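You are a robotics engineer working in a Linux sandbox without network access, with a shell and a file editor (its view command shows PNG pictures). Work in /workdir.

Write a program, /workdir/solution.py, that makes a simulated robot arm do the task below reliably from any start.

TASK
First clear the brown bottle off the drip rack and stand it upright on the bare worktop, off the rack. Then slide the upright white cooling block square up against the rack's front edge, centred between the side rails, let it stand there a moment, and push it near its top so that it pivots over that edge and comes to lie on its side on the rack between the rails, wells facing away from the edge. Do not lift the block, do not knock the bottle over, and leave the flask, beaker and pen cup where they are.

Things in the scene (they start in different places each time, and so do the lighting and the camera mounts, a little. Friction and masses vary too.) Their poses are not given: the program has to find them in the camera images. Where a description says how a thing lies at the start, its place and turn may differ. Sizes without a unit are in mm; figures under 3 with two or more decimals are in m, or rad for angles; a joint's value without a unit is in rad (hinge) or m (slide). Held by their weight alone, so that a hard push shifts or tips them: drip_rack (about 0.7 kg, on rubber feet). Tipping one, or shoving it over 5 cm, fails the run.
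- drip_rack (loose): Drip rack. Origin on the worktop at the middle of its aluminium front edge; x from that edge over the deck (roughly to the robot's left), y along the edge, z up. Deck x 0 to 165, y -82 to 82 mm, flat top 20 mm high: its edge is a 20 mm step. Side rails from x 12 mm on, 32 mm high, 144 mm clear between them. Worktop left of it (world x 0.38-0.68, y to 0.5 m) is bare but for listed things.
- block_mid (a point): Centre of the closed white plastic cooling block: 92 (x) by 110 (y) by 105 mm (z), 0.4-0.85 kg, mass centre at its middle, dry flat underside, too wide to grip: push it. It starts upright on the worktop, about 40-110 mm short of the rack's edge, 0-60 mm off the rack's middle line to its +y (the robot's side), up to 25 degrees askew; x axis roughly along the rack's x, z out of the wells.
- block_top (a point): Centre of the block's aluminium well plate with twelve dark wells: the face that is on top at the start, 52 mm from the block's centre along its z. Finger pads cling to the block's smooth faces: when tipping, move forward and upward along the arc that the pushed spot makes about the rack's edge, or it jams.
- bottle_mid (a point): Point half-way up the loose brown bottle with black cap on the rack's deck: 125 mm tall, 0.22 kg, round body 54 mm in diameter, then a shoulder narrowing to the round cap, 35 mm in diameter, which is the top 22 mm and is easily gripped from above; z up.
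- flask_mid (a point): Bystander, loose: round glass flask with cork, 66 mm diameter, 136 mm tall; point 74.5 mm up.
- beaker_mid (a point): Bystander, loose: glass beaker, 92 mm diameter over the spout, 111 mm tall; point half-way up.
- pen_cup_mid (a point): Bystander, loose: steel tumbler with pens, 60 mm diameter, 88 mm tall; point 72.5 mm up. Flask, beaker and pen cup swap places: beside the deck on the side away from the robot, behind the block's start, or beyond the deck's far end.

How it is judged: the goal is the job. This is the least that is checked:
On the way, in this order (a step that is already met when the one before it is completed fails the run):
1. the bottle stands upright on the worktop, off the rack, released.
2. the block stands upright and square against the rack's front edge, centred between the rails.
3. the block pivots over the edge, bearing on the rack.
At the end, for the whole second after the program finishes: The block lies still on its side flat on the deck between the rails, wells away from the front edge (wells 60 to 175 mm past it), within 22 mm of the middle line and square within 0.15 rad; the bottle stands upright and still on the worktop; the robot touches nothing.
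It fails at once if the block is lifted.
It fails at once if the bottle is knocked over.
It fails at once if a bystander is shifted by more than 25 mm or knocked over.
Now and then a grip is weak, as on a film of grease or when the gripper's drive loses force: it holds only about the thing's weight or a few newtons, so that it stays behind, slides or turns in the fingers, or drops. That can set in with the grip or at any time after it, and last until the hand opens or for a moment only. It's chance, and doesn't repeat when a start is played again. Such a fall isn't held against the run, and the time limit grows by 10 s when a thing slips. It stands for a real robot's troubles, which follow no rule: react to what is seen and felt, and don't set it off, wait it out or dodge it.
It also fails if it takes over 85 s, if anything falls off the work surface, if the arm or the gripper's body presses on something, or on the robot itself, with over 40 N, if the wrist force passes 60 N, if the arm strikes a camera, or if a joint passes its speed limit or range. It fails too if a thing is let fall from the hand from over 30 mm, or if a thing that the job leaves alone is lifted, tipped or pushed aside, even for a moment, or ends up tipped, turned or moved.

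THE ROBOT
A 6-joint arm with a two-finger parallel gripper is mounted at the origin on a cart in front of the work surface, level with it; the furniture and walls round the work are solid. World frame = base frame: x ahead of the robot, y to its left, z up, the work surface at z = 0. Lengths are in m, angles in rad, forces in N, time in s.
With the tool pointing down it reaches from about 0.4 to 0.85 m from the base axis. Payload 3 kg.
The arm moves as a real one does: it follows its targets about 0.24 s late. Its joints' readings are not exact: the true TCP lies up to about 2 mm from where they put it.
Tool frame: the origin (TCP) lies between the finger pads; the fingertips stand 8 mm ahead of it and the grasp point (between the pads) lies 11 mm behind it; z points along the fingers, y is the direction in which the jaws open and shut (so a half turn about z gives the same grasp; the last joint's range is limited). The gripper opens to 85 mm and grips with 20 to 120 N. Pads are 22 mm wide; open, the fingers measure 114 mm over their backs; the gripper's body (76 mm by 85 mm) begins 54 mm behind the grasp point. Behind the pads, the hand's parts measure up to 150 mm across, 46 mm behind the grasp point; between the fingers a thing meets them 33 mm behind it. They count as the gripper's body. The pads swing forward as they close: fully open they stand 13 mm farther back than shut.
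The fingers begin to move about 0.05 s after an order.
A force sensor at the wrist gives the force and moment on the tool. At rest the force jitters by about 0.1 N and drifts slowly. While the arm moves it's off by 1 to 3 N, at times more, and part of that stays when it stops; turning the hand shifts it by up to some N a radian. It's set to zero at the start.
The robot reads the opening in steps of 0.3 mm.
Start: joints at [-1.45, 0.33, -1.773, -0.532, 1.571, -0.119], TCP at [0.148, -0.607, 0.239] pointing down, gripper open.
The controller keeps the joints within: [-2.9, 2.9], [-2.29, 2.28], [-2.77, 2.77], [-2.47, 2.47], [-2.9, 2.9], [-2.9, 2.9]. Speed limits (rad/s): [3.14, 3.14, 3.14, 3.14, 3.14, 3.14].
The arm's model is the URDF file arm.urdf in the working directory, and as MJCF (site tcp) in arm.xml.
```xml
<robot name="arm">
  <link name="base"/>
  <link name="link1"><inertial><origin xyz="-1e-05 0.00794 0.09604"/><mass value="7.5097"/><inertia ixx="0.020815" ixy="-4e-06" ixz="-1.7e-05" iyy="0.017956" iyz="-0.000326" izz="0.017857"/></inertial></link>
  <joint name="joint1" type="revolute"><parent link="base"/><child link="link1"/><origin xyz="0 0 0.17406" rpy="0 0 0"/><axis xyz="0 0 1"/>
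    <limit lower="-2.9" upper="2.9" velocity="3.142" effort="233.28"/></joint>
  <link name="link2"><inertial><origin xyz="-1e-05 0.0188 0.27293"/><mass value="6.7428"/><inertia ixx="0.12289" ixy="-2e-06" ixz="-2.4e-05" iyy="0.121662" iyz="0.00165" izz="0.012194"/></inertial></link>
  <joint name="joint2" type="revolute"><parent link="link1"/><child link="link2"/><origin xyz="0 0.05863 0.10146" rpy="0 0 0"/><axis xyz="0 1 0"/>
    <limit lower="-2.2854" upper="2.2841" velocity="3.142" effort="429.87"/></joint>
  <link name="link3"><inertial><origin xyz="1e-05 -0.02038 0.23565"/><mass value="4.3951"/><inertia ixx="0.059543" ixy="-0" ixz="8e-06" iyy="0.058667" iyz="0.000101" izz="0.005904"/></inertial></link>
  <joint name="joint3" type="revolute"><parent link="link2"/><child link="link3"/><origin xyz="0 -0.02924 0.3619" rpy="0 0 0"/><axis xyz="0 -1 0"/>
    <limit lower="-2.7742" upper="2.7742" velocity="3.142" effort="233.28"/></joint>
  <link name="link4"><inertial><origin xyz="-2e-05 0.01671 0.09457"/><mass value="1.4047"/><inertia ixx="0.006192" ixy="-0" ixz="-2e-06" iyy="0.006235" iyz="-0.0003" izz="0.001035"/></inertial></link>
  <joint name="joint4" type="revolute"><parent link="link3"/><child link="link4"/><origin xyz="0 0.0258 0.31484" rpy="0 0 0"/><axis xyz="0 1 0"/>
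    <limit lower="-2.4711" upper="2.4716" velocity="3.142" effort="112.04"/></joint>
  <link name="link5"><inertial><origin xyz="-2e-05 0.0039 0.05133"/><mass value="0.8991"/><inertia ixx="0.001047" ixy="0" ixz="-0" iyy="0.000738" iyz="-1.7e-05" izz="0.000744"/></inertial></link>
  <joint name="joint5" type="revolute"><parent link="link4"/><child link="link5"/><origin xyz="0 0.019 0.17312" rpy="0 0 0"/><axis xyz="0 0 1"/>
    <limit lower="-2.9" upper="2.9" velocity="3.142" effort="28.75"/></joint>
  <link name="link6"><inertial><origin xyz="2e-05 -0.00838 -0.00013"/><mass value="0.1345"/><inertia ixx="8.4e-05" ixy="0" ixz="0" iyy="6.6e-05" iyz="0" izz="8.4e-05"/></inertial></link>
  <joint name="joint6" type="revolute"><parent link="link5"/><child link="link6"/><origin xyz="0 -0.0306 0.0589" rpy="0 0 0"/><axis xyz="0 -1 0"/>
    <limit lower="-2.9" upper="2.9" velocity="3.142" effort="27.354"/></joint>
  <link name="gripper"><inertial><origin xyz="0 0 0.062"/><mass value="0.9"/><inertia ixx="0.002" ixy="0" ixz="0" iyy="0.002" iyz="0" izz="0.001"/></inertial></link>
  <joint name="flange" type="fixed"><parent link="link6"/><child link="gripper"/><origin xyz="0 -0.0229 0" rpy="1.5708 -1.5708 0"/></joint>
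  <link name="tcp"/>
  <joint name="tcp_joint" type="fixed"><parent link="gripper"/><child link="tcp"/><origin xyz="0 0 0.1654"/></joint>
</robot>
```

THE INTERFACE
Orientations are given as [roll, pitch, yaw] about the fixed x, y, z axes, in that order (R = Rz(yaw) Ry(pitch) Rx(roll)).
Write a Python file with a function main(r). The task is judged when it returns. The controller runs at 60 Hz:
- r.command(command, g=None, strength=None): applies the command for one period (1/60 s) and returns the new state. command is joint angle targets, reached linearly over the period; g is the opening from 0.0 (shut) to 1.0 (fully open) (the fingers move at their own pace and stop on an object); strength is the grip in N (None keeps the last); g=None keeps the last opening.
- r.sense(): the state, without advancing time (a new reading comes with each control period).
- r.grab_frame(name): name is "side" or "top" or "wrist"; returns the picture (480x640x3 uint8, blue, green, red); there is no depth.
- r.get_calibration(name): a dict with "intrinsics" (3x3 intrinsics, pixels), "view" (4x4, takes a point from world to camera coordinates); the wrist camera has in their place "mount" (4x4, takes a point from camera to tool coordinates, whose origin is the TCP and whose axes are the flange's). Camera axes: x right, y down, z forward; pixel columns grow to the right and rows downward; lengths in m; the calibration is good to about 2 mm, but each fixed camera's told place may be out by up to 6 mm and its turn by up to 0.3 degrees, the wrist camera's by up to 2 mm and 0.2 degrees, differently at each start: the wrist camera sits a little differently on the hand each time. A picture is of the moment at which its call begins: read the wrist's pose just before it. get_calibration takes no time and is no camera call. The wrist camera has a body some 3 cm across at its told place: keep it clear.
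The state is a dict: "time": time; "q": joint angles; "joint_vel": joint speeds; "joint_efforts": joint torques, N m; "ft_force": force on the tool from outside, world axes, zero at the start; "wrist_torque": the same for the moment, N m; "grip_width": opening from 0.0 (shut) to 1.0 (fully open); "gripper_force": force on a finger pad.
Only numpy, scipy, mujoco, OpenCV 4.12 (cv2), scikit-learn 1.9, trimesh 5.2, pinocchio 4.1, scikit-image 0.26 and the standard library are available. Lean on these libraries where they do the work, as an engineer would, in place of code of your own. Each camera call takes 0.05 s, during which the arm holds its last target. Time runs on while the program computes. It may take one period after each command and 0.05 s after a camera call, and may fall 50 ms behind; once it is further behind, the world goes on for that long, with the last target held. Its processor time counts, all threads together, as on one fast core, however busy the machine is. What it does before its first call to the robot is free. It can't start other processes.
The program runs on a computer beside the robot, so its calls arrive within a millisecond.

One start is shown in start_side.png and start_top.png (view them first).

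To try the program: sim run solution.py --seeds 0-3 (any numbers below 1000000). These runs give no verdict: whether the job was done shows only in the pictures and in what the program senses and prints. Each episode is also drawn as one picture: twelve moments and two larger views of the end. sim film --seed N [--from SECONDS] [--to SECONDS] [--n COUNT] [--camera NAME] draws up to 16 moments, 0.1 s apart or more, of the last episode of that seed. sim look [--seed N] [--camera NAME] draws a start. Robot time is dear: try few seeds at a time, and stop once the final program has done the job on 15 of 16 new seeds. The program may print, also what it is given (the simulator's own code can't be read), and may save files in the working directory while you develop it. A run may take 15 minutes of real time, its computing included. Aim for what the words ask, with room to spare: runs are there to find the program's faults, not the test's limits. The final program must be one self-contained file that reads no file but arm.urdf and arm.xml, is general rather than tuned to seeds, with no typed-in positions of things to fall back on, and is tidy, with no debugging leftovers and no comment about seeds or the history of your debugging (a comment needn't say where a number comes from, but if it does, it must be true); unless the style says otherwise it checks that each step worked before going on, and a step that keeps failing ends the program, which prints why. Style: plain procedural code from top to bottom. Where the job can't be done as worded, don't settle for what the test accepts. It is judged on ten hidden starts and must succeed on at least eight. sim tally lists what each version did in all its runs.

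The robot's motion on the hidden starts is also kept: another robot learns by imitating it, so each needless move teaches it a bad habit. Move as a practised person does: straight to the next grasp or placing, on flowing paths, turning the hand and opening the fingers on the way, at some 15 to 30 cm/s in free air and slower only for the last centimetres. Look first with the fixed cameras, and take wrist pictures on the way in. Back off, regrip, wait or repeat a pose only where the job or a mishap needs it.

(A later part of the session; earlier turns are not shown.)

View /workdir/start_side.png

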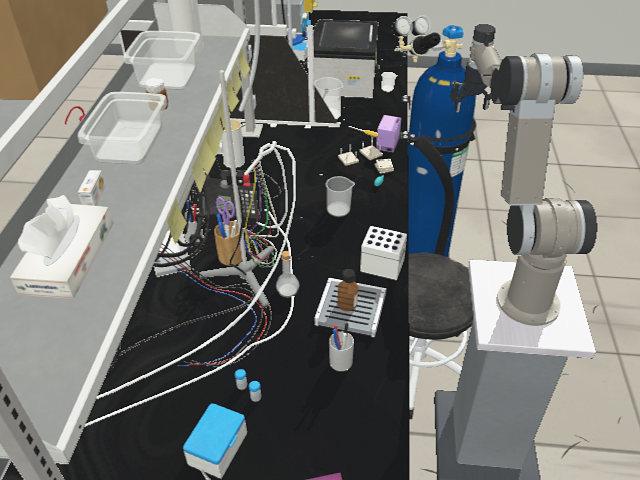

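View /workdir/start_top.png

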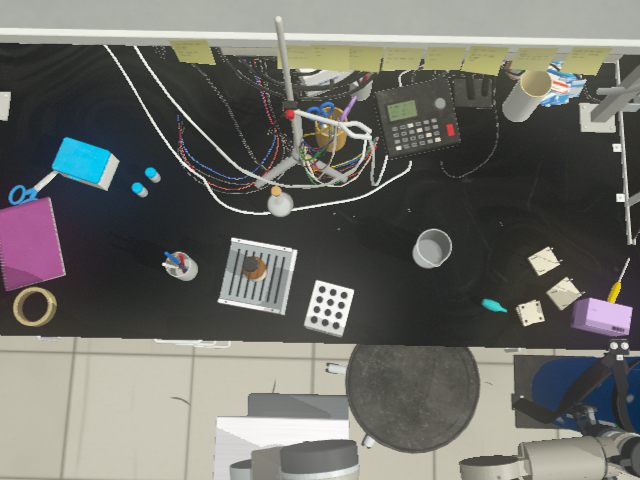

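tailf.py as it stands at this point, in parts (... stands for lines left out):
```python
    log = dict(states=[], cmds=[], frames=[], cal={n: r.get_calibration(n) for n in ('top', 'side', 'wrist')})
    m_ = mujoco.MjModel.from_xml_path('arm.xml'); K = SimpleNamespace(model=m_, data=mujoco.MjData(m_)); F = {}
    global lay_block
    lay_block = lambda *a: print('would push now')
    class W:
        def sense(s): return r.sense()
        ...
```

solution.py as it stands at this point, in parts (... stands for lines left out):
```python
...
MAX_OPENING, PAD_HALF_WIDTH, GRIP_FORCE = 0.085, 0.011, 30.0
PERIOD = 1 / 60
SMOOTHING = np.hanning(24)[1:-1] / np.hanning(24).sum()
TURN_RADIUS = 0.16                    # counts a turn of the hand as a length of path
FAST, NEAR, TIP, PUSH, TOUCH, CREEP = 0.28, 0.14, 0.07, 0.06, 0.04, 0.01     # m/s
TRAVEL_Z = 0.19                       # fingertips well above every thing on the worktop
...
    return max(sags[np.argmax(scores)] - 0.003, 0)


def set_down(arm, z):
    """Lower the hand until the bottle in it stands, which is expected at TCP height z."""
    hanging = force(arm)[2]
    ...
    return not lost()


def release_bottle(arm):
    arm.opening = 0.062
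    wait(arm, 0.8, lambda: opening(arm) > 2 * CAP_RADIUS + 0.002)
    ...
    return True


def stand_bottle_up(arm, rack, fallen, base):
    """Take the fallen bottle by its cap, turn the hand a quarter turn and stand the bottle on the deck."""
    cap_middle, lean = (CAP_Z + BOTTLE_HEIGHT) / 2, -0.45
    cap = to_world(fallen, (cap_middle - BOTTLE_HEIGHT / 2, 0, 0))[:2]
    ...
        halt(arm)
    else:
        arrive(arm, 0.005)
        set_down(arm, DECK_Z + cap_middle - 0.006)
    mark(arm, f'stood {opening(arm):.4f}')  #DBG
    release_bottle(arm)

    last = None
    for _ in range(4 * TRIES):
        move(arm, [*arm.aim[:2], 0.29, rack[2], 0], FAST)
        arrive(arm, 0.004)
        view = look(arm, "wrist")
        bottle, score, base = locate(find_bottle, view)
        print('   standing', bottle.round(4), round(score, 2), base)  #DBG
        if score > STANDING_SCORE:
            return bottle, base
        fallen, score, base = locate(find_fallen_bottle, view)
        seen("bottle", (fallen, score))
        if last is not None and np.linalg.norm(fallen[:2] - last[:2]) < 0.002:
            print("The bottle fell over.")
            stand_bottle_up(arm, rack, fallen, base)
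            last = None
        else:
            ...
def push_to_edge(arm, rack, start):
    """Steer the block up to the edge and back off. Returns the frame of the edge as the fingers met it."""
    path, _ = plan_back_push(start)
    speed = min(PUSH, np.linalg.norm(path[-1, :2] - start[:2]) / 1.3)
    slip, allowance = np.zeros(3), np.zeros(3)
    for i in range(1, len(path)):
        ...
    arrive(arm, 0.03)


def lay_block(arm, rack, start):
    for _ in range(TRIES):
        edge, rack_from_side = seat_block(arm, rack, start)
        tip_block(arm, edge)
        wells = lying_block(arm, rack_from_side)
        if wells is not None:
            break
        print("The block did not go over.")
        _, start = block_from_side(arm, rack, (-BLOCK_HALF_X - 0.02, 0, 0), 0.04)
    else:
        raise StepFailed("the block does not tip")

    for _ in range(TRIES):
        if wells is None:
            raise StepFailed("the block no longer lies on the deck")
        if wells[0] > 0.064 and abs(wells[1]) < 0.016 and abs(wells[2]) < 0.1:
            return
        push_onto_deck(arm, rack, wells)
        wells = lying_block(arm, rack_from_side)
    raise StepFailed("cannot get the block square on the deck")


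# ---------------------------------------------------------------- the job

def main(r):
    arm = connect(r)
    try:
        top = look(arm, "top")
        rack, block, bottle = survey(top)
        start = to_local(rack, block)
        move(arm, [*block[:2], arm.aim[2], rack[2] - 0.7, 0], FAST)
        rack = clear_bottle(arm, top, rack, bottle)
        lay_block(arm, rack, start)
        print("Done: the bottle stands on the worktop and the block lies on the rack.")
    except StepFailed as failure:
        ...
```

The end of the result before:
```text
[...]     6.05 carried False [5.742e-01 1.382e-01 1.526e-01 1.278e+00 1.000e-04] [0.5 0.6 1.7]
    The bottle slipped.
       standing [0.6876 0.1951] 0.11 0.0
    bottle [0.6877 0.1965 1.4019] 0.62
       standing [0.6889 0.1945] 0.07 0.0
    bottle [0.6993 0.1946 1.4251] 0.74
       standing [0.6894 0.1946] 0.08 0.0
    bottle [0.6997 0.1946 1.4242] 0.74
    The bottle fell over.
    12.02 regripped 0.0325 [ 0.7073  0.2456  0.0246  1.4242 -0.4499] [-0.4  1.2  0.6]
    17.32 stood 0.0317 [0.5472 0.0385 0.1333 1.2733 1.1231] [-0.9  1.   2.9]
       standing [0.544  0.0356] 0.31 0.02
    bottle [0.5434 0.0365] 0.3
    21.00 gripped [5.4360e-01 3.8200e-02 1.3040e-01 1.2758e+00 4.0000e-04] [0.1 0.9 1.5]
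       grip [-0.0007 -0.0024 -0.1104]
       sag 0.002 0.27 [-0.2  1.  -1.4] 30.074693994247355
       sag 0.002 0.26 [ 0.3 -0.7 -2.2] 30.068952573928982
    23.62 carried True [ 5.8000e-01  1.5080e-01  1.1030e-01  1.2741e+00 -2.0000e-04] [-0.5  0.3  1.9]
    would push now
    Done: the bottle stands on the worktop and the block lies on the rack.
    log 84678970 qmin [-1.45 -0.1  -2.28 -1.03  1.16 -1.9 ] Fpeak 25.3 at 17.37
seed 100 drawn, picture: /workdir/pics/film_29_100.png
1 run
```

```bash
cd /workdir; python plot.py 1758370296 10 24
```

View /workdir/p.png

View /workdir/pics/film_27_103.png

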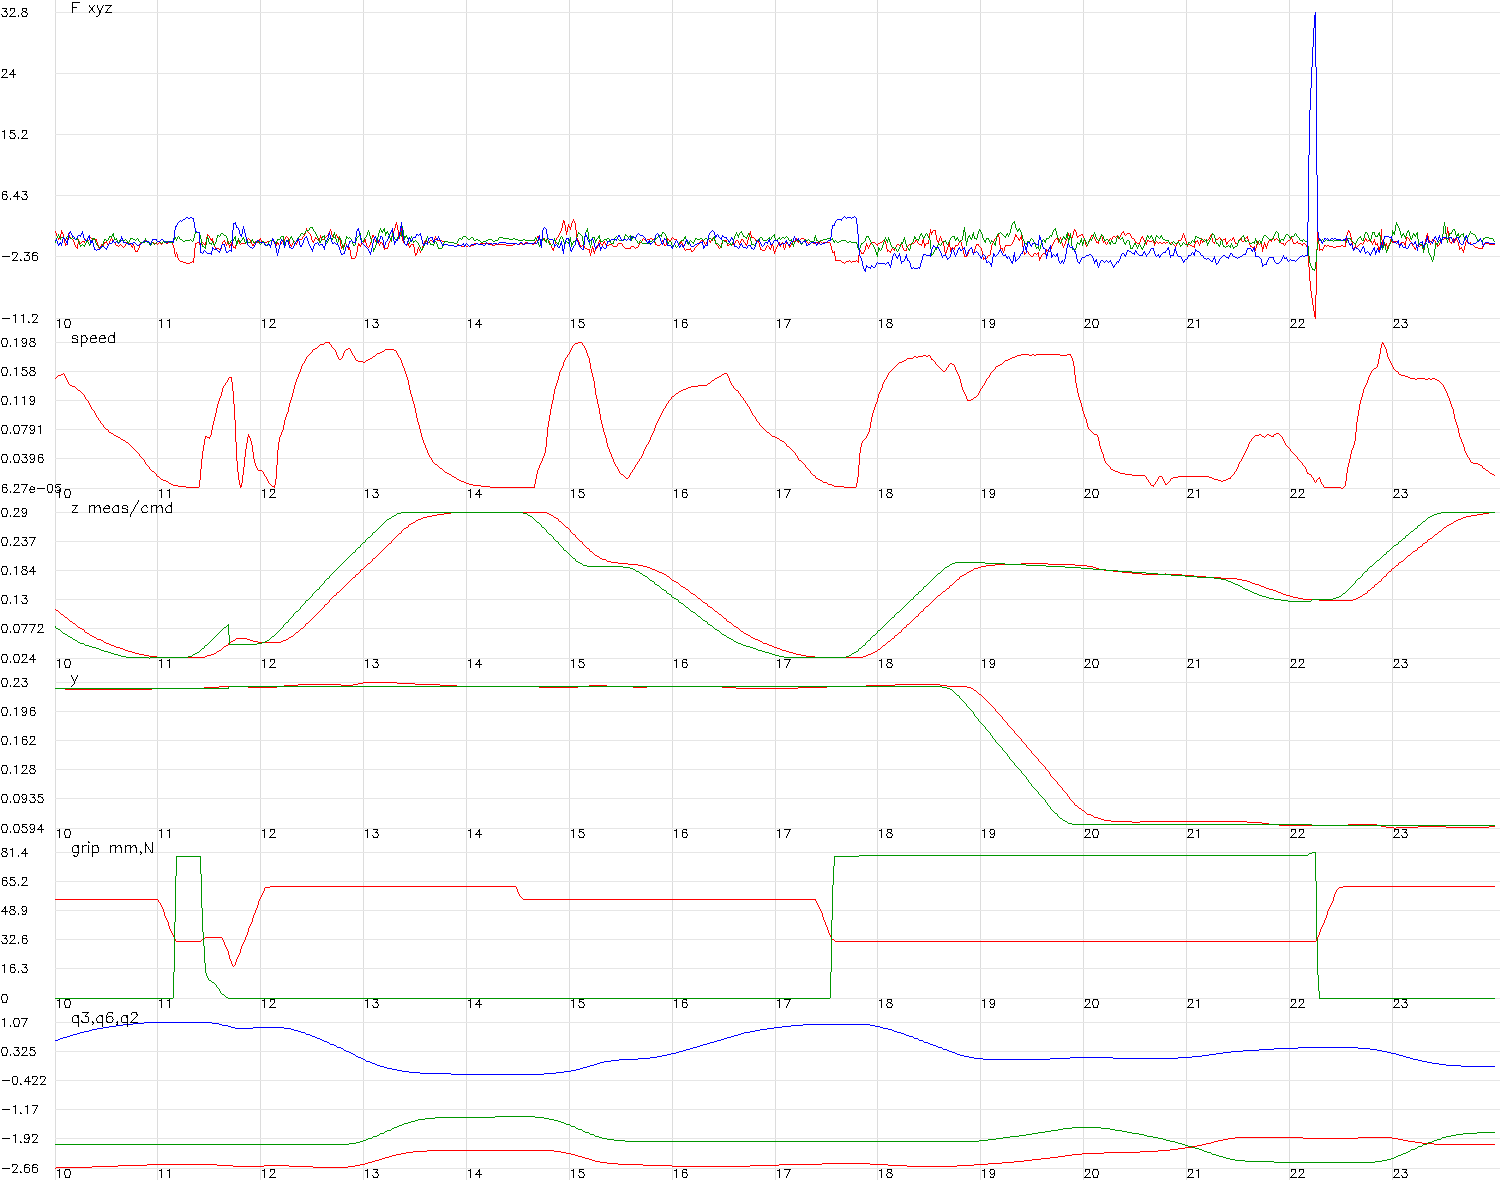

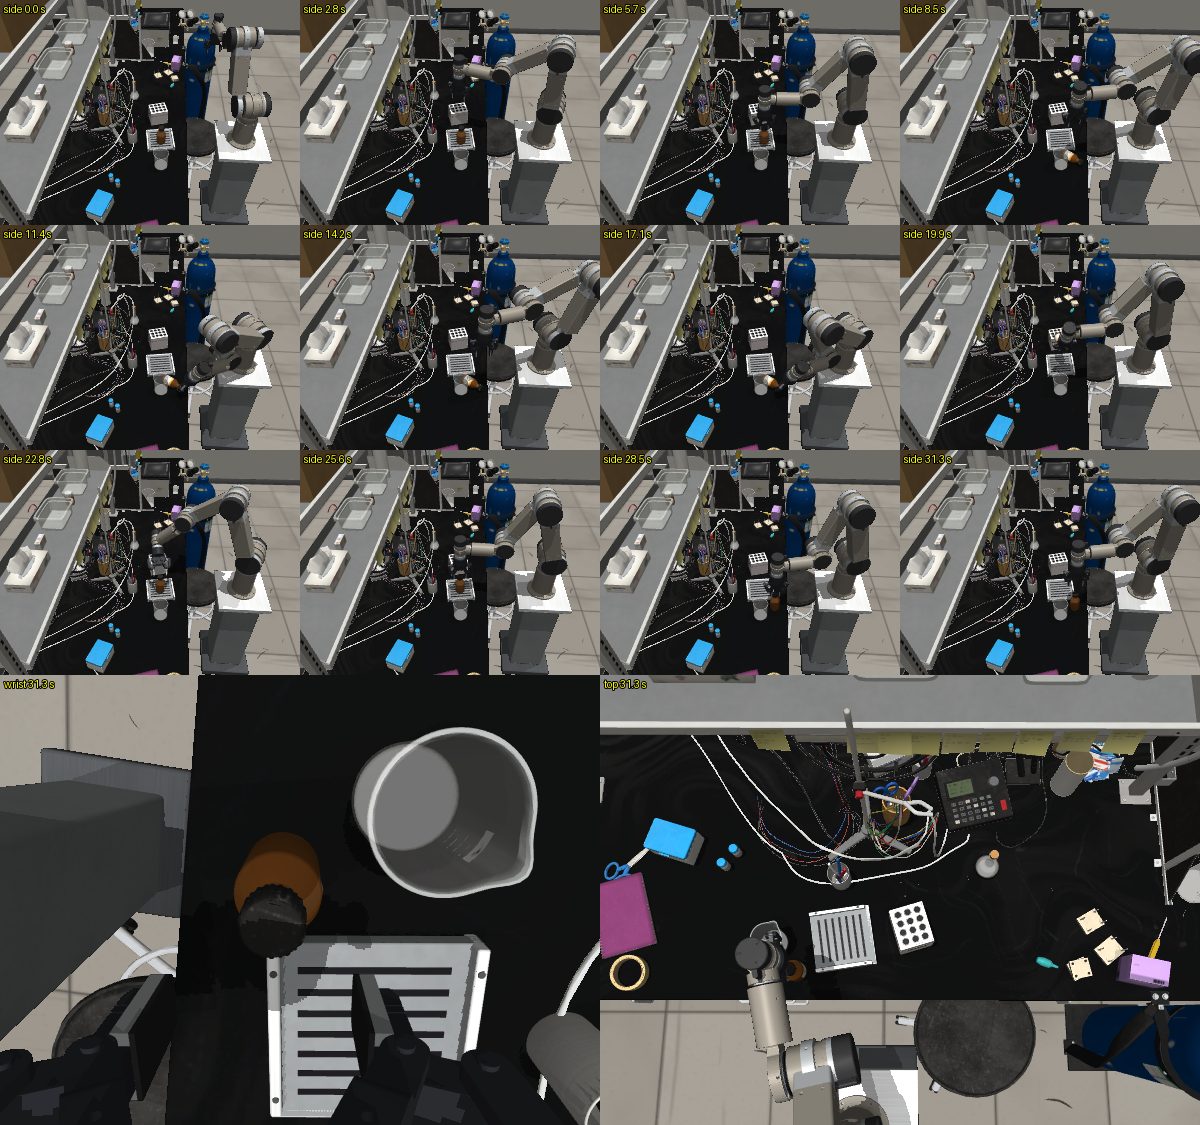

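```bash
cd /workdir; python - <<'E'
s=open('solution.py').read()
def rep(a,b,n=1):
    global s
    assert s.count(a)==n,a
    s=s.replace(a,b)
rep("TURN_RADIUS = 0.16 ","TURN_RADIUS = 0.18 ")
rep(s[s.index("def set_down"):s.index("def release_bottle")],'''def set_down(arm, z, doubt=0.0):
    """Lower the hand until the bottle in it stands, which is expected within doubt of TCP height z."""
    hanging = force(arm)[2]

    def landed():
        return cap_lost(arm) or (force(arm)[2] > hanging + 4 and hand_pose(arm)[2] < z + 0.022)

    slow_from = min(z + 0.007 + doubt, arm.aim[2])
    if (move(arm, at_height(arm.aim, slow_from), 0.09, landed)
            or move(arm, at_height(arm.aim, z - 0.0015 - doubt), CREEP if doubt else 0.03, landed)
            or wait(arm, 0.6, landed)):
        halt(arm)


def carry_bottle(arm, bottle, base, spot):
    """Carry the gripped bottle just over the rails and set it down at spot. False if the grip failed."""
    def weak():
        return cap_lost(arm) or arm.state["gripper_force"] < 0.3 * GRIP_FORCE

    taken = hand_pose(arm)
    grip = np.r_[bottle, base] - taken[:3]
    print('   grip', grip.round(4))  #DBG
    carry_z = RAIL_Z + 0.013 - grip[2]
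    if not move(arm, at_height(arm.aim, carry_z), NEAR, weak):
        wait(arm, 0.8, lambda: weak() or hand_pose(arm)[2] > carry_z - 0.012)
    sag = bottle_sag(arm, grip)
    if sag > 0.002 or weak():
        halt(arm)
        set_down(arm, min(taken[2] + sag, arm.aim[2]), 0.002)
        return False
    if move(arm, np.r_[spot, arm.aim[2:]], 0.18, partial(cap_lost, arm)):
        return False
    sag = bottle_sag(arm, grip)
    set_down(arm, sag - grip[2], 0.003 if sag else 0.0)
    return not cap_lost(arm)


''')
rep("set_down(arm, DECK_Z + cap_middle - 0.006)","set_down(arm, DECK_Z + cap_middle, 0.007)")
rep("0.29, rack[2], 0], FAST)","0.29, rack[2], 0], 0.22)")
rep(s[s.index("        bottle, score, base = locate(find_bottle"):s.index("        if last is not None")],'''        bottle, standing_score, base = locate(find_bottle, view)
        fallen, fallen_score, fallen_base = locate(find_fallen_bottle, view)
        print('   standing', bottle.round(4), round(standing_score, 2), base, round(fallen_score, 2))  #DBG
        if standing_score > max(STANDING_SCORE, 0.7 * fallen_score):
            return bottle, base
        fallen = seen("bottle", (fallen, fallen_score))
''')
rep("stand_bottle_up(arm, rack, fallen, base)\n            last","stand_bottle_up(arm, rack, fallen, fallen_base)\n            last")
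rep("speed = min(PUSH, np.linalg.norm(path[-1, :2] - start[:2]) / 1.3)","speed = np.clip(np.linalg.norm(path[-1, :2] - start[:2]) / 1.3, CREEP, PUSH)")
rep(s[s.index("def lay_block"):s.index("# ---------------------------------------------------------------- the job")],'''def lay_block(arm, rack, start):
    """Seat and tip the block. Returns the rack's pose from the side camera and the well plate's in its frame."""
    for _ in range(TRIES):
        edge, rack_from_side = seat_block(arm, rack, start)
        tip_block(arm, edge)
        wells = lying_block(arm, rack_from_side)
        if wells is not None:
            return rack_from_side, wells
        print("The block did not go over.")
        _, start = block_from_side(arm, rack, (-BLOCK_HALF_X - 0.02, 0, 0), 0.04)
    raise StepFailed("the block does not tip")


def settle_block(arm, rack, rack_from_side, wells):
    """Push the block further on if it slid far down the edge while tipping, or landed askew."""
    pushes = 0
    while not (wells[0] > 0.064 and abs(wells[1]) < 0.016 and abs(wells[2]) < 0.1):
        if pushes == TRIES:
            raise StepFailed("cannot get the block square on the deck")
        push_onto_deck(arm, rack, wells)
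        pushes += 1
        wells = lying_block(arm, rack_from_side)
        if wells is None:
            raise StepFailed("the block no longer lies on the deck")


''')
rep("        lay_block(arm, rack, start)\n","        rack_from_side, wells = lay_block(arm, rack, start)\n        settle_block(arm, rack, rack_from_side, wells)\n")
open('solution.py','w').write(s)
E
sed -i "s/lay_block = lambda \*a: print('would push now')/lay_block = lambda *a: (None, (0.08, 0, 0))/" tailf.py
for ms in "0.06 101" "0 4"; do set -- $ms; (cat solution.py; echo "MODE=$1"; cat tailf.py) > fault.py; sim run fault.py --seeds $2 | grep -vE "^    (rack|block|spot) "; done; grep -v '#DBG' solution.py
```

```text
seed 101: ran (27.28 s, 0.05 s of it while the program computed)
  peaks (forces smoothed over 0.04 s; joint_speed as a share of its limit): {'wrist_N': 11.19, 'joint_speed': 0.47}
  printed:
    bottle [0.4725 0.1117] 0.42
    bottle [0.4706 0.1106] 0.42
    4.40 gripped [4.7090e-01 1.1050e-01 1.3040e-01 1.5822e+00 1.0000e-04] [-0.3 -0.4  2.1]
       grip [ 0.0002  0.0003 -0.1104]
       sag 0.0 0.29 [-0.1 -0.3 -2.1] 30.068500368506648
    DROP 5.7833
       sag 0.014 0.33 [ 0.4 -0.8  0. ] 0.0
    6.12 carried False [5.6480e-01 1.7800e-01 1.5940e-01 1.5866e+00 1.1000e-03] [-0.8  0.   0.5]
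    The bottle slipped.
       standing [0.6017 0.1879] 0.24 0.0 0.71
    bottle [0.6396 0.1572 0.0627] 0.71
       standing [0.6017 0.1901] 0.22 0.0 0.71
    bottle [0.6395 0.1586 0.0615] 0.71
    The bottle fell over.
    11.77 regripped 0.0325 [ 0.691   0.1619  0.0246  0.0612 -0.4497] [-0.6 -0.3  0.7]
    17.72 stood 0.0314 [0.4627 0.1295 0.1367 1.5867 1.1222] [-1.6  0.2  2.1]
       standing [0.4624 0.1261] 0.39 0.02 0.31
    bottle [0.4624 0.1256] 0.38
    21.60 gripped [4.6260e-01 1.2600e-01 1.3040e-01 1.5878e+00 5.0000e-04] [-0.8 -0.3  1.6]
       grip [ 0.0005 -0.0003 -0.1104]
       sag 0.0 0.36 [-0.4  0.  -1.9] 30.066795410712075
       sag 0.004 0.39 [-0.1 -1.2 -2.5] 33.203560750116594
    24.63 carried True [5.5250e-01 2.4960e-01 1.1520e-01 1.5878e+00 8.0000e-04] [-0.9 -0.5  1.6]
    Done: the bottle stands on the worktop and the block lies on the rack.
    log 211781408 qmin [-1.45 -0.2  -2.39 -1.07  1.18 -2.22] Fpeak 15.9 at 17.77
seed 101 drawn, picture: /workdir/pics/film_30_101.png
1 run
seed 4: ran (14.78 s)
  peaks (forces smoothed over 0.04 s; joint_speed as a share of its limit): {'wrist_N': 5.33, 'joint_speed': 0.28}
  printed:
    bottle [0.4724 0.0701] 0.4
    bottle [0.4778 0.0689] 0.39
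    4.77 gripped [0.4778 0.0689 0.1298 1.2893 0.    ] [0.8 0.2 0.2]
       grip [ 1.000e-04  5.000e-04 -1.098e-01]
       sag 0.0 0.31 [0.8 0.2 0.2] 0.0
    5.85 carried False [ 0.4777  0.0689  0.1264  1.2893 -0.    ] [0.7 0.4 0.1]
    The bottle slipped.
       standing [0.4779 0.0692] 0.34 0.02 0.28
    bottle [0.4778 0.0693] 0.33
    9.25 gripped [4.782e-01 6.950e-02 1.304e-01 1.302e+00 3.000e-04] [0.7 0.6 2.4]
       grip [ 0.000e+00 -1.000e-04 -1.104e-01]
       sag 0.002 0.26 [ 0.9 -0.3 -1.8] 30.068760008434765
       sag 0.002 0.28 [ 0.8 -1.2 -3. ] 30.075393754814286
    12.10 carried True [5.5600e-01 2.1290e-01 1.1030e-01 1.3008e+00 9.0000e-04] [0.3 0.2 1.2]
    Done: the bottle stands on the worktop and the block lies on the rack.
    log 67251840 qmin [-1.45 -0.25 -2.38 -1.09  1.57 -1.31] Fpeak 9.9 at 9.25
seed 4 drawn, picture: /workdir/pics/film_31_4.png
1 run
"""Clear the bottle off the drip rack, slide the cooling block to the rack's edge, tip it onto the deck.

A thing's pose is (x, y, yaw) on the worktop. A hand pose is (x, y, z, heading, lean): the TCP's
place, the direction of the tool's x axis (the camera's side), and how far the fingers point
forward of straight down.
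"""
from collections import deque
from functools import partial
from types import SimpleNamespace

import cv2
import mujoco
import numpy as np
from scipy.optimize import minimize
from scipy.spatial.transform import Rotation

cv2.setNumThreads(1)

# Things (m)
DECK_LENGTH, DECK_HALF_WIDTH, DECK_Z, RAIL_Z = 0.165, 0.082, 0.020, 0.032
SLOT_X, SLOT_HALF_WIDTH = np.linspace(0.028, 0.142, 7), 0.0027
BLOCK_HALF_X, BLOCK_HALF_Y, BLOCK_HEIGHT = 0.046, 0.055, 0.105
WELLS = np.array([(0.024 * i, 0.026 * j) for i in (-1, 0, 1) for j in (-1.5, -0.5, 0.5, 1.5)])
WELL_RADIUS = 0.008
BOTTLE_RADIUS, SHOULDER_Z, CAP_RADIUS, CAP_Z, BOTTLE_HEIGHT = 0.027, 0.072, 0.0175, 0.103, 0.125
NECK_RADIUS, NECK_Z = 0.012, 0.094
BARE_X, BARE_Y_MAX = (0.38, 0.68), 0.5

# Hand and motion
MAX_OPENING, PAD_HALF_WIDTH, GRIP_FORCE = 0.085, 0.011, 30.0
PERIOD = 1 / 60
SMOOTHING = np.hanning(24)[1:-1] / np.hanning(24).sum()
TURN_RADIUS = 0.18                    # counts a turn of the hand as a length of path
FAST, NEAR, TIP, PUSH, TOUCH, CREEP = 0.28, 0.14, 0.07, 0.06, 0.04, 0.01     # m/s
TRAVEL_Z = 0.19                       # fingertips well above every thing on the worktop
MIN_REACH = 0.42

# How the block's back face is pushed; "turn" is the push's direction in the block's frame.
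BACK = SimpleNamespace(turn=0.0, depth=BLOCK_HALF_X, opening=0.074, lean=0.38, height=0.042)
STANDOFF = 0.012
PAD_FRICTION = 0.7
TIP_HEIGHT = 0.082
MIN_SCORE, STANDING_SCORE = 0.3, 0.2
TRIES = 4


class StepFailed(Exception):
    """A step of the job could not be done."""


# ---------------------------------------------------------------- plane geometry

def direction(angle):
    return np.array([np.cos(angle), np.sin(angle)])


def to_world(frame, pose):
    """The pose, given in `frame`, in the frame that `frame` is given in."""
    xy = frame[:2] + pose[0] * direction(frame[2]) + pose[1] * direction(frame[2] + np.pi / 2)
    return np.array([*xy, frame[2] + pose[2]])


def to_local(frame, pose):
    """The inverse of to_world."""
    offset = pose[:2] - frame[:2]
    return np.array([offset @ direction(frame[2]), offset @ direction(frame[2] + np.pi / 2), pose[2] - frame[2]])


def rack_distance(rack, points):
    """Distance of points (x, y) from the rack's footprint."""
    along = np.abs((points - rack[:2]) @ direction(rack[2]) - DECK_LENGTH / 2) - DECK_LENGTH / 2
    across = np.abs((points - rack[:2]) @ direction(rack[2] + np.pi / 2)) - DECK_HALF_WIDTH
    return np.hypot(np.maximum(along, 0), np.maximum(across, 0))


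def edge_gap(block_in_rack):
    """Distance from the rack's front edge to the block's nearest corner."""
    x, yaw = block_in_rack[..., 0], block_in_rack[..., 2]
    return -x - BLOCK_HALF_X * np.cos(yaw) - BLOCK_HALF_Y * np.abs(np.sin(yaw))


# ---------------------------------------------------------------- arm

def forward(arm, q):
    """The tool's 4x4 pose at joint angles q."""
    arm.data.qpos[:] = q
    mujoco.mj_kinematics(arm.model, arm.data)
    tool = np.eye(4)
    tool[:3, :3], tool[:3, 3] = arm.data.site_xmat[0].reshape(3, 3), arm.data.site_xpos[0]
    return tool


def inverse(arm, pose, q):
    """Joint angles for a hand pose, by Newton steps from the nearby q."""
    rotation = Rotation.from_euler("xyz", [np.pi, -pose[4], pose[3]]).as_matrix()
    jacobian = np.zeros((6, 6))
    for _ in range(2):
        tool = forward(arm, q)
        mujoco.mj_comPos(arm.model, arm.data)
        mujoco.mj_jacSite(arm.model, arm.data, jacobian[:3], jacobian[3:], 0)
        error = np.r_[pose[:3] - tool[:3, 3], cv2.Rodrigues(rotation @ tool[:3, :3].T)[0].ravel()]
        q = q + np.linalg.solve(jacobian.T @ jacobian + 1e-5 * np.eye(6), jacobian.T @ error)
    return q


def hand_pose(arm):
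    """The hand's measured pose."""
    tool = forward(arm, arm.state["q"])
    heading = np.arctan2(tool[0, 1], -tool[1, 1])
    heading += 2 * np.pi * np.round((arm.aim[3] - heading) / (2 * np.pi))
    return np.array([*tool[:3, 3], heading, np.arctan2(tool[2, 0], -tool[2, 2])])


def connect(r):
    model = mujoco.MjModel.from_xml_path("arm.xml")
    arm = SimpleNamespace(r=r, model=model, data=mujoco.MjData(model), aim=np.zeros(5), opening=MAX_OPENING,
                          strength=GRIP_FORCE, forces=deque(maxlen=5))
    arm.state = r.sense()
    arm.q = np.array(arm.state["q"])
    arm.forces.append(arm.state["ft_force"])
    halt(arm)
    return arm


def halt(arm):
    """Drop whatever motion is still under way and aim at where the hand is."""
    arm.aim = hand_pose(arm)
    arm.trail = deque([arm.aim] * len(SMOOTHING), maxlen=len(SMOOTHING))


def step(arm):
    """One control period. The arm gets a running mean of the aims, which rounds corners, starts and stops."""
    arm.trail.append(arm.aim)
    arm.q = inverse(arm, SMOOTHING @ np.array(arm.trail), arm.q)
    target = np.clip(arm.q, *(arm.model.jnt_range + (0.04, -0.04)).T)
    arm.state = arm.r.command(target, g=arm.opening / MAX_OPENING, strength=arm.strength)
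    arm.forces.append(arm.state["ft_force"])


def move(arm, goal, speed, until=None):
    """Run the aim straight to goal; the hand trails it, so that moves in a row flow together.

    Returns True if until() cut the move short.
    """
    start, change = arm.aim, np.asarray(goal) - arm.aim
    length = max(np.linalg.norm(change[:3]), TURN_RADIUS * np.linalg.norm(change[3:]))
    count = max(1, round(length / speed / PERIOD))
    for i in range(1, count + 1):
        arm.aim = start + change * i / count
        step(arm)
        if until and until():
            return True
    return False


def wait(arm, seconds, until=None):
    """Keep the aim for a time. Returns True if until() ended the wait."""
    for _ in range(round(seconds / PERIOD)):
        step(arm)
        if until and until():
            return True
    return False


def arrive(arm, within=0.0015):
    """Let the hand catch up with its aim."""
    wait(arm, 1.0, lambda: np.linalg.norm(hand_pose(arm)[:3] - arm.aim[:3]) < within)


def at_height(pose, z):
    return np.array([pose[0], pose[1], z, pose[3], pose[4]])


def force(arm):
    return np.mean(arm.forces, axis=0)


def opening(arm):
    return arm.state["grip_width"] * MAX_OPENING


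def fingertip_lead(width):
    """How far the fingertips stand ahead of the TCP at this opening."""
    return 0.008 - 0.013 * (width / MAX_OPENING) ** 2


# ---------------------------------------------------------------- vision
# A pattern is an array of point pairs in a thing's own frame. Each pair straddles an edge, the
# first point on its bright side. A thing is found where its pattern gives the most contrast.

def look(arm, camera):
    calibration = arm.r.get_calibration(camera)
    if camera == "wrist":
        to_camera = np.linalg.inv(forward(arm, arm.r.sense()["q"]) @ calibration["mount"])
    else:
        to_camera = np.array(calibration["view"])
    image = arm.r.grab_frame(camera)
    intrinsics = np.array(calibration["intrinsics"])
    return SimpleNamespace(image=image, projection=intrinsics @ to_camera[:3], focal=intrinsics[0, 0],
                           eye=np.linalg.inv(to_camera)[:3, 3])


def project(view, points, poses):
    """Pixel columns and rows, [pose, point], of a thing's points at each of its poses."""
    cos, sin = np.cos(poses[:, 2]), np.sin(poses[:, 2])
    placing = np.tile(np.eye(4), (len(poses), 1, 1))
    placing[:, 0, 0], placing[:, 0, 1], placing[:, 1, 0], placing[:, 1, 1] = cos, -sin, sin, cos
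    placing[:, :2, 3] = poses[:, :2]
    matrices = np.float32(view.projection @ placing).reshape(-1, 4)
    pixels = (matrices @ np.float32(np.c_[points, np.ones(len(points))]).T).reshape(len(poses), 3, -1)
    return pixels[:, 0] / pixels[:, 2], pixels[:, 1] / pixels[:, 2]


def brightness(view):
    return np.float32(cv2.cvtColor(view.image, cv2.COLOR_BGR2GRAY)) / 100


def brownness(view):
    blue, _, red = cv2.split(np.float32(view.image))
    return np.clip(4 * (red - blue) / (red + blue + 40), 0, 1.5)


def contrast(view, channel, pattern, poses):
    """The pattern's score at each pose: 0 for no contrast, 1 at most."""
    values = cv2.remap(channel, *project(view, pattern.reshape(-1, 3), poses), cv2.INTER_LINEAR,
                       borderMode=cv2.BORDER_REPLICATE)
    return np.tanh(values[:, ::2] - values[:, 1::2]).mean(axis=1)


def match(view, channel, pattern, guess, span, spacing=0.004):
    """The best pose within span (x, y, yaw) of guess, and its score."""
    u, v = (c.reshape(-1, 2) for c in project(view, pattern.reshape(-1, 3), guess[None]))
    height, width = channel.shape
    pattern = pattern[((u > 15) & (u < width - 15) & (v > 15) & (v < height - 15)).all(axis=1)]
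    if len(pattern) < 12:
        return guess, 0.0
    distance = np.linalg.norm(view.eye - [*guess[:2], pattern[..., 2].mean()])
    channel = cv2.GaussianBlur(channel, (0, 0), 0.4 * spacing * view.focal / distance)

    cell = np.array([spacing, spacing, spacing / 0.06])
    axes = [np.arange(-n, n + 1) for n in np.round(np.array(span) / cell)]
    grid = guess + np.stack(np.meshgrid(*axes), axis=-1).reshape(-1, 3) * cell
    sparse = pattern[::3] if len(grid) > 2000 else pattern
    parts = np.array_split(grid, len(grid) // 2000 + 1)
    best = grid[np.concatenate([contrast(view, channel, sparse, part) for part in parts]).argmax()]
    cell = cell * (np.array(span) > 0)
    fit = minimize(lambda d: -contrast(view, channel, pattern, (best + d * cell)[None])[0], np.zeros(3),
                   method="Nelder-Mead",
                   options=dict(initial_simplex=np.r_[np.zeros((1, 3)), 0.4 * np.eye(3)], xatol=0.02, maxfev=80))
    return best + fit.x * cell, -fit.fun


def edge_pairs(start, end, count, bright, dark):
    """Pairs along a straight edge; bright and dark are their points' offsets from it."""
    return np.linspace(start, end, count)[:, None] + np.array([bright, dark])


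def rack_outline(margin):
    x, y = np.array([margin, 0, 0]), np.array([0, margin, 0])
    rails = [edge_pairs((0.02, s * DECK_HALF_WIDTH, RAIL_Z), (0.155, s * DECK_HALF_WIDTH, RAIL_Z), 15, -s * y, s * y)
             for s in (-1, 1)]
    ends = [edge_pairs((end, -0.07, DECK_Z), (end, 0.07, DECK_Z), 12, s * x, -s * x)
            for end, s in ((0, 1), (DECK_LENGTH, -1))]
    return np.concatenate(rails + ends)


def rack_pattern():
    bright, dark = np.array([SLOT_HALF_WIDTH + 0.002, 0, 0]), np.array([SLOT_HALF_WIDTH - 0.002, 0, 0])
    slots = [edge_pairs((x, -0.05, DECK_Z), (x, 0.05, DECK_Z), 5, s * bright, s * dark) for x in SLOT_X for s in (-1, 1)]
    return np.concatenate(slots + [rack_outline(0.002)])


def well_pattern():
    """The wells' rims on the upright block, about the middle of its underside."""
    spokes = direction(np.arange(8) * np.pi / 4).T
    radii = WELL_RADIUS + np.array([[0.0025], [-0.0025]])
    pairs = (WELLS[:, None, None] + spokes[:, None] * radii).reshape(-1, 2, 2)
    return np.concatenate([pairs, np.full((len(pairs), 2, 1), BLOCK_HEIGHT)], axis=-1)


def lying_well_pattern():
    """The wells' rims on the block lying on the deck, about the point under the middle of the well plate."""
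    x, y, _ = np.moveaxis(well_pattern(), -1, 0)
    return np.stack([np.zeros_like(x), y, DECK_Z + BLOCK_HALF_X - x], axis=-1)


def bottle_pattern(view, xy, base):
    """The borders of the brown that this camera sees of a bottle standing near xy at height base."""
    spokes = direction(np.arange(24) * np.pi / 12).T
    to_eye = view.eye[:2] - xy

    def ring(facing, radius, z, margin):
        return np.array([[(*(radius + m) * s, base + z) for m in (margin, -margin)] for s in spokes[facing]]).reshape(-1, 2, 3)

    ahead = spokes @ to_eye
    rings = [ring(ahead > CAP_RADIUS, CAP_RADIUS, CAP_Z, 0.002),
             ring(ahead <= CAP_RADIUS, CAP_RADIUS, BOTTLE_HEIGHT, 0.002),
             ring(ahead <= BOTTLE_RADIUS, BOTTLE_RADIUS, SHOULDER_Z, -0.002),
             ring(ahead > BOTTLE_RADIUS, BOTTLE_RADIUS, 0.002, -0.002)]
    if np.linalg.norm(to_eye) > 0.3:
< truncated lines 352-529 >
...BOTTLE_HEIGHT) / 2, -0.45
    cap = to_world(fallen, (cap_middle - BOTTLE_HEIGHT / 2, 0, 0))[:2]
    bearing = np.arctan2(cap[1], cap[0])
    heading = bearing + (fallen[2] - bearing + np.pi) % (2 * np.pi) - np.pi
    grip = np.array([*cap, base + BOTTLE_RADIUS - 0.003, heading, lean])
    if not can_reach(arm, grip):
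        raise StepFailed("the fallen bottle lies out of reach")
    arm.opening = 0.055
    move(arm, at_height(grip, TRAVEL_Z), FAST)
    arrive(arm, 0.01)
    free = force(arm)

    def obstructed():
        return np.linalg.norm(force(arm) - free) > 10

    if move(arm, at_height(grip, grip[2] + 0.03), NEAR, obstructed) or move(arm, grip, PUSH, obstructed):
        raise StepFailed("something is in the way of the fallen bottle")
    arrive(arm, 0.003)
    close_on_cap(arm, 80.0)

    lost = partial(cap_lost, arm)
    over_deck = np.array([*to_world(rack, (0.1, 0, 0))[:2], TRAVEL_Z, rack[2], lean])
    upright = over_deck + (0, 0, -0.02, 0, np.pi / 2)
    if any(move(arm, pose, 0.18, lost) for pose in (at_height(grip, TRAVEL_Z + 0.01), over_deck, upright)):
        halt(arm)
    else:
        arrive(arm, 0.005)
        set_down(arm, DECK_Z + cap_middle, 0.007)
    release_bottle(arm)


def recover_bottle(arm, rack):
    """Find the bottle after a slip and stand it up if it fell. Returns its place and the height of its base."""
    def locate(find, view):
        under_camera = view.eye[:2]
        on_deck = find(view, under_camera, DECK_Z, 0.17)
        if rack_distance(rack, on_deck[0][:2]) == 0:
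            return *on_deck, DECK_Z
        return *find(view, under_camera, 0.0, 0.17), 0.0

    last = None
    for _ in range(4 * TRIES):
        move(arm, [*arm.aim[:2], 0.29, rack[2], 0], 0.22)
        arrive(arm, 0.004)
        view = look(arm, "wrist")
        bottle, standing_score, base = locate(find_bottle, view)
        fallen, fallen_score, fallen_base = locate(find_fallen_bottle, view)
        if standing_score > max(STANDING_SCORE, 0.7 * fallen_score):
            return bottle, base
        fallen = seen("bottle", (fallen, fallen_score))
        if last is not None and np.linalg.norm(fallen[:2] - last[:2]) < 0.002:
            print("The bottle fell over.")
            stand_bottle_up(arm, rack, fallen, fallen_base)
            last = None
        else:
            last = fallen
            wait(arm, 0.4)        # it may still be rolling
    raise StepFailed("cannot get the bottle to stand")


def clear_bottle(arm, top, rack, bottle):
    """Stand the bottle on the worktop. Returns the rack's pose as the wrist camera sees it."""
    rack_from_top, base = rack, DECK_Z
    for attempt in range(TRIES):
        guess = bottle
        bottle = grip_bottle(arm, bottle, base, rack[2])
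        view = look(arm, "wrist")
        bottle, _ = find_bottle(view, bottle, base, 0.008)
        if attempt == 0:
            rack = seen("rack", find_rack(view, rack + (*(bottle - guess), 0), 0.006))
        shift = rack[:2] - rack_from_top[:2]
        spot = free_spot(top, rack_from_top, bottle - shift) + shift
        carried = carry_bottle(arm, bottle, base, spot)
        if not carried:
            print("The bottle slipped.")
            halt(arm)
        release_bottle(arm)
        if carried and find_bottle(look(arm, "side"), spot, 0.0, 0.02)[1] > STANDING_SCORE:
            return rack
        bottle, base = recover_bottle(arm, rack)
        if rack_distance(rack, bottle) > BOTTLE_RADIUS + 0.015:
            return rack
    raise StepFailed("the bottle keeps slipping")


# ---------------------------------------------------------------- block

def fingers_at(frame, x, z, width, lean):
    """The hand pose that puts the fingertips' leading edges at (x, 0, z) in frame, facing along its x axis."""
    lead, cos, sin = fingertip_lead(width), np.cos(lean), np.sin(lean)
    x, y, heading = to_world(frame, (x - PAD_HALF_WIDTH * cos - lead * sin, 0, 0))
    return np.array([x, y, z - PAD_HALF_WIDTH * sin + lead * cos, heading, lean])


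def pushing_pose(block, face, standoff=0.0):
    return fingers_at(block + (0, 0, face.turn), -face.depth - standoff, face.height, face.opening, face.lean)


def block_at_fingers(arm, face):
    """Where the block is if it sits squarely on the fingertips."""
    block_in_hand = to_local(pushing_pose(np.zeros(3), face)[[0, 1, 3]], np.zeros(3))
    return to_world(hand_pose(arm)[[0, 1, 3]], block_in_hand)


def push_strain(paths, face):
    """How near each path [..., step, (x, y, yaw)] comes to making the block slip on the fingers; 1 is the limit.

    The worktop's friction at the block's four corners must be met by a force that lies within the
    pads' friction cone and passes between the two fingertips. Plane vectors are complex numbers here.
    """
    change = np.diff(paths, axis=-2)
    heading = paths[..., :-1, 2] + change[..., 2] / 2 + face.turn
    shift = (change[..., 0] + 1j * change[..., 1]) * np.exp(-1j * heading)
    half_width = BLOCK_HALF_X + BLOCK_HALF_Y - face.depth
    corners = np.array([x * face.depth + 1j * y * half_width for x in (-1, 1) for y in (-1, 1)])
    load = 1 + 0.35 * face.height / face.depth * np.sign(corners.real)       # the push weights the far corners
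    sliding = shift[..., None] + 1j * change[..., 2:] * corners
    friction = load * sliding / (np.abs(sliding) + 1e-9)
    total = friction.sum(axis=-1)
    moment = ((corners + face.depth).conj() * friction).imag.sum(axis=-1)
    press_needed = np.maximum(np.abs(total.imag) / PAD_FRICTION, np.abs(moment) / (face.opening / 2))
    return (press_needed / np.maximum(total.real, 1e-6)).max(axis=-1)


def plan_back_push(start):
    """The easiest curve from start to just short of the edge, centred and square, and its strain."""
    goal = np.array([-BLOCK_HALF_X - 0.003, 0, 0])
    bends = np.stack(np.meshgrid(0, np.linspace(-0.02, 0.02, 17), np.linspace(-0.2, 0.2, 17)), axis=-1).reshape(-1, 1, 3)
    t = np.linspace(0, 1, 13)[:, None]
    paths = start + t * (goal - start) + 4 * t * (1 - t) * bends
    strain = push_strain(paths, BACK) + 10 * (edge_gap(paths).min(axis=1) < 0.002)
    best = np.argmin(strain + 0.5 * np.abs(bends[:, 0, 2]))
    return paths[best], strain[best]


def plan_side_push(start, face):
    """An arc from start to the middle line that squares the block as far as its length allows."""
    length = abs(start[1] + 0.02 * max(start[2], 0))
    yaws = np.linspace(start[2], start[2] - np.clip(start[2], -6 * length, 6 * length), 9)
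    steps = direction((yaws[1:] + yaws[:-1]) / 2 + face.turn).T * length / 8
    return np.c_[start[:2] + np.cumsum(np.r_[np.zeros((1, 2)), steps], axis=0), yaws]


def choose_face(rack, start):
    """The back face if one push from behind can also centre the block, else the side to push first."""
    if abs(start[1]) < 0.006 or plan_back_push(start)[1] < 0.95:
        return BACK
    side = np.sign(start[1])
    # Close to the base the elbow runs out of bend, so there the hand leans out over the block
    # and the pads bear on its top edge.
    reach = np.linalg.norm(to_world(to_world(rack, start), (0, side * (BLOCK_HALF_Y + 0.03), 0))[:2])
    lean, height = np.clip((reach - MIN_REACH) / 0.2, -0.35, 0.06), 0.085
    depth = BLOCK_HALF_Y + (BLOCK_HEIGHT - height) * np.tan(max(-lean, 0))
    return SimpleNamespace(turn=-side * np.pi / 2, depth=depth, opening=0.058, lean=lean, height=height)


def approach_block(arm, rack, start, face):
    """Come down beside a face. Returns the block's pose in the rack's frame from a wrist picture on the way."""
    arm.opening = face.opening
    block = to_world(rack, start)
    move(arm, at_height(pushing_pose(block, face, STANDOFF + 0.012), BLOCK_HEIGHT + 0.055), FAST)
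    move(arm, at_height(pushing_pose(block, face, STANDOFF + 0.006), BLOCK_HEIGHT), 0.18)
    block = seen("block", find_block(look(arm, "wrist"), block, turn=0.14))
    move(arm, pushing_pose(block, face, STANDOFF), NEAR)
    move(arm, pushing_pose(block, face), PUSH)
    return to_local(rack, block)


def push_from_side(arm, rack, start, face):
    """Returns where the block should then be, in the rack's frame."""
    path = plan_side_push(start, face)
    for pose in path[1:]:
        move(arm, pushing_pose(to_world(rack, pose), face), PUSH)
    arrive(arm, 0.008)
    move(arm, pushing_pose(to_world(rack, path[-1]), face, STANDOFF), PUSH)
    move(arm, at_height(arm.aim, BLOCK_HEIGHT + 0.035), 0.2)
    return path[-1]


def push_to_edge(arm, rack, start):
    """Steer the block up to the edge and back off. Returns the frame of the edge as the fingers met it."""
    path, _ = plan_back_push(start)
    speed = np.clip(np.linalg.norm(path[-1, :2] - start[:2]) / 1.3, CREEP, PUSH)
    slip, allowance = np.zeros(3), np.zeros(3)
    for i in range(1, len(path)):
        allowance += (slip - allowance) / (len(path) - i)
        move(arm, pushing_pose(to_world(rack, path[i] - allowance), BACK), speed)
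        if i in (6, 9):
            expected = block_at_fingers(arm, BACK)
            block, score = find_block(look(arm, "wrist"), to_world(expected, slip), 0.008)
            if score > MIN_SCORE:
                slip = np.clip(to_local(expected, block), (-0.004, -0.010, 0), (0.002, 0.010, 0))

    def resistance():
        return -force(arm)[:2] @ direction(rack[2])

    sliding = resistance()

    def seated():
        gap = -BLOCK_HALF_X - to_local(rack, block_at_fingers(arm, BACK))[0] - slip[0]
        return gap < -0.001 or (gap < 0.003 and resistance() > sliding + 3)

    if not move(arm, pushing_pose(to_world(rack, (-BLOCK_HALF_X, 0, 0) - allowance), BACK, -0.0035), CREEP, seated):
        wait(arm, 0.6, seated)
    halt(arm)
    block = to_world(block_at_fingers(arm, BACK), (0, slip[1], 0))
    move(arm, pushing_pose(block, BACK, 0.015), PUSH)
    move(arm, fingers_at(block, -BLOCK_HALF_X - STANDOFF, TIP_HEIGHT, BACK.opening, BACK.lean), 0.1)
    return np.r_[to_world(block, (BLOCK_HALF_X, 0, 0))[:2], rack[2]]


def block_from_side(arm, rack, guess, reach):
    """The rack's pose as the side camera sees it, and the upright block's pose in the rack's frame."""
    view = look(arm, "side")
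    rack = seen("rack", find_rack(view, rack, 0.018))
    return rack, to_local(rack, seen("block", find_block(view, to_world(rack, guess), reach, 0.2)))


def seat_block(arm, rack, start):
    """Stand the block square and centred against the edge.

    Returns the frame of the edge and the rack's pose as the side camera sees it.
    """
    for _ in range(TRIES):
        face = choose_face(rack, start)
        if face is not BACK:
            start = push_from_side(arm, rack, approach_block(arm, rack, start, face), face)
        edge = push_to_edge(arm, rack, approach_block(arm, rack, start, BACK))
        rack_from_side, start = block_from_side(arm, rack, (-BLOCK_HALF_X, 0, 0), 0.024)
        if start[0] > -BLOCK_HALF_X - 0.004 and abs(start[1]) < 0.009 and abs(start[2]) < 0.05:
            return edge, rack_from_side
        print("The block is not yet square and centred against the edge.")
        move(arm, at_height(arm.aim, BLOCK_HEIGHT + 0.035), 0.2)
    raise StepFailed("cannot seat the block against the edge")


def tip_block(arm, edge):
    """Push near the block's top, along that spot's arc about the edge, until it falls onto the deck."""
    wait(arm, 0.15)
    for angle in np.linspace(0, 1.5, 22):
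        # The fingers drift a little up the face, outside of the true arc, and turn with the block
        # before their flat ends meet it: either would otherwise wedge it against the edge.
        above_edge = TIP_HEIGHT - DECK_Z + np.interp(angle, (0, 0.5, 1.5), (0, 0.003, 0.007))
        x = above_edge * np.sin(angle) - 2 * BLOCK_HALF_X * np.cos(angle)
        z = above_edge * np.cos(angle) + 2 * BLOCK_HALF_X * np.sin(angle) + DECK_Z
        lean = min(BACK.lean, 1.35 - angle)
        move(arm, fingers_at(edge, x, z, BACK.opening, lean), TIP if angle else TOUCH)
    move(arm, at_height(arm.aim, TRAVEL_Z), NEAR)
    arrive(arm, 0.03)


def lying_block(arm, rack):
    """The well plate's pose in the rack's frame if the block lies on the deck, else None."""
    view = look(arm, "side")
    channel, pattern = brightness(view), rack_pattern()
    rack, _ = match(view, channel, pattern[pattern[:, 0, 0] > 0.08], rack, (0.009, 0.009, 0.04), 0.003)
    wells, score = match(view, channel, lying_well_pattern(), to_world(rack, (0.08, 0, 0)), (0.04, 0.028, 0.2))
    return to_local(rack, wells) if score > MIN_SCORE else None


def push_onto_deck(arm, rack, wells):
    """Push the lying block by its underside until it is well on the deck, centred and square."""
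    def behind(pose, standoff):
        return fingers_at(to_world(rack, pose), -BLOCK_HEIGHT - standoff, DECK_Z + 0.04, BACK.opening, BACK.lean)

    goal = np.array([max(wells[0] + 0.015, 0.085), 0, 0])
    move(arm, at_height(behind(wells, 2 * STANDOFF), TRAVEL_Z - 0.03), FAST)
    move(arm, behind(wells, STANDOFF), NEAR)
    move(arm, behind(wells, 0), TOUCH)
    move(arm, behind(goal, 0), TOUCH)
    arrive(arm, 0.003)
    move(arm, behind(goal, 0.015), PUSH)
    move(arm, at_height(arm.aim, TRAVEL_Z), 0.2)
    arrive(arm, 0.03)


def lay_block(arm, rack, start):
    """Seat and tip the block. Returns the rack's pose from the side camera and the well plate's in its frame."""
    for _ in range(TRIES):
        edge, rack_from_side = seat_block(arm, rack, start)
        tip_block(arm, edge)
        wells = lying_block(arm, rack_from_side)
        if wells is not None:
            return rack_from_side, wells
        print("The block did not go over.")
        _, start = block_from_side(arm, rack, (-BLOCK_HALF_X - 0.02, 0, 0), 0.04)
    raise StepFailed("the block does not tip")


def settle_block(arm, rack, rack_from_side, wells):
    """Push the block further on if it slid far down the edge while tipping, or landed askew."""
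    pushes = 0
    while not (wells[0] > 0.064 and abs(wells[1]) < 0.016 and abs(wells[2]) < 0.1):
        if pushes == TRIES:
            raise StepFailed("cannot get the block square on the deck")
        push_onto_deck(arm, rack, wells)
        pushes += 1
        wells = lying_block(arm, rack_from_side)
        if wells is None:
            raise StepFailed("the block no longer lies on the deck")


# ---------------------------------------------------------------- the job

def main(r):
    arm = connect(r)
    try:
        top = look(arm, "top")
        rack, block, bottle = survey(top)
        start = to_local(rack, block)
        move(arm, [*block[:2], arm.aim[2], rack[2] - 0.7, 0], FAST)
        rack = clear_bottle(arm, top, rack, bottle)
        rack_from_side, wells = lay_block(arm, rack, start)
        settle_block(arm, rack, rack_from_side, wells)
        print("Done: the bottle stands on the worktop and the block lies on the rack.")
    except StepFailed as failure:
        print("Stopped:", failure)
        halt(arm)
    arrive(arm, 0.003)
```

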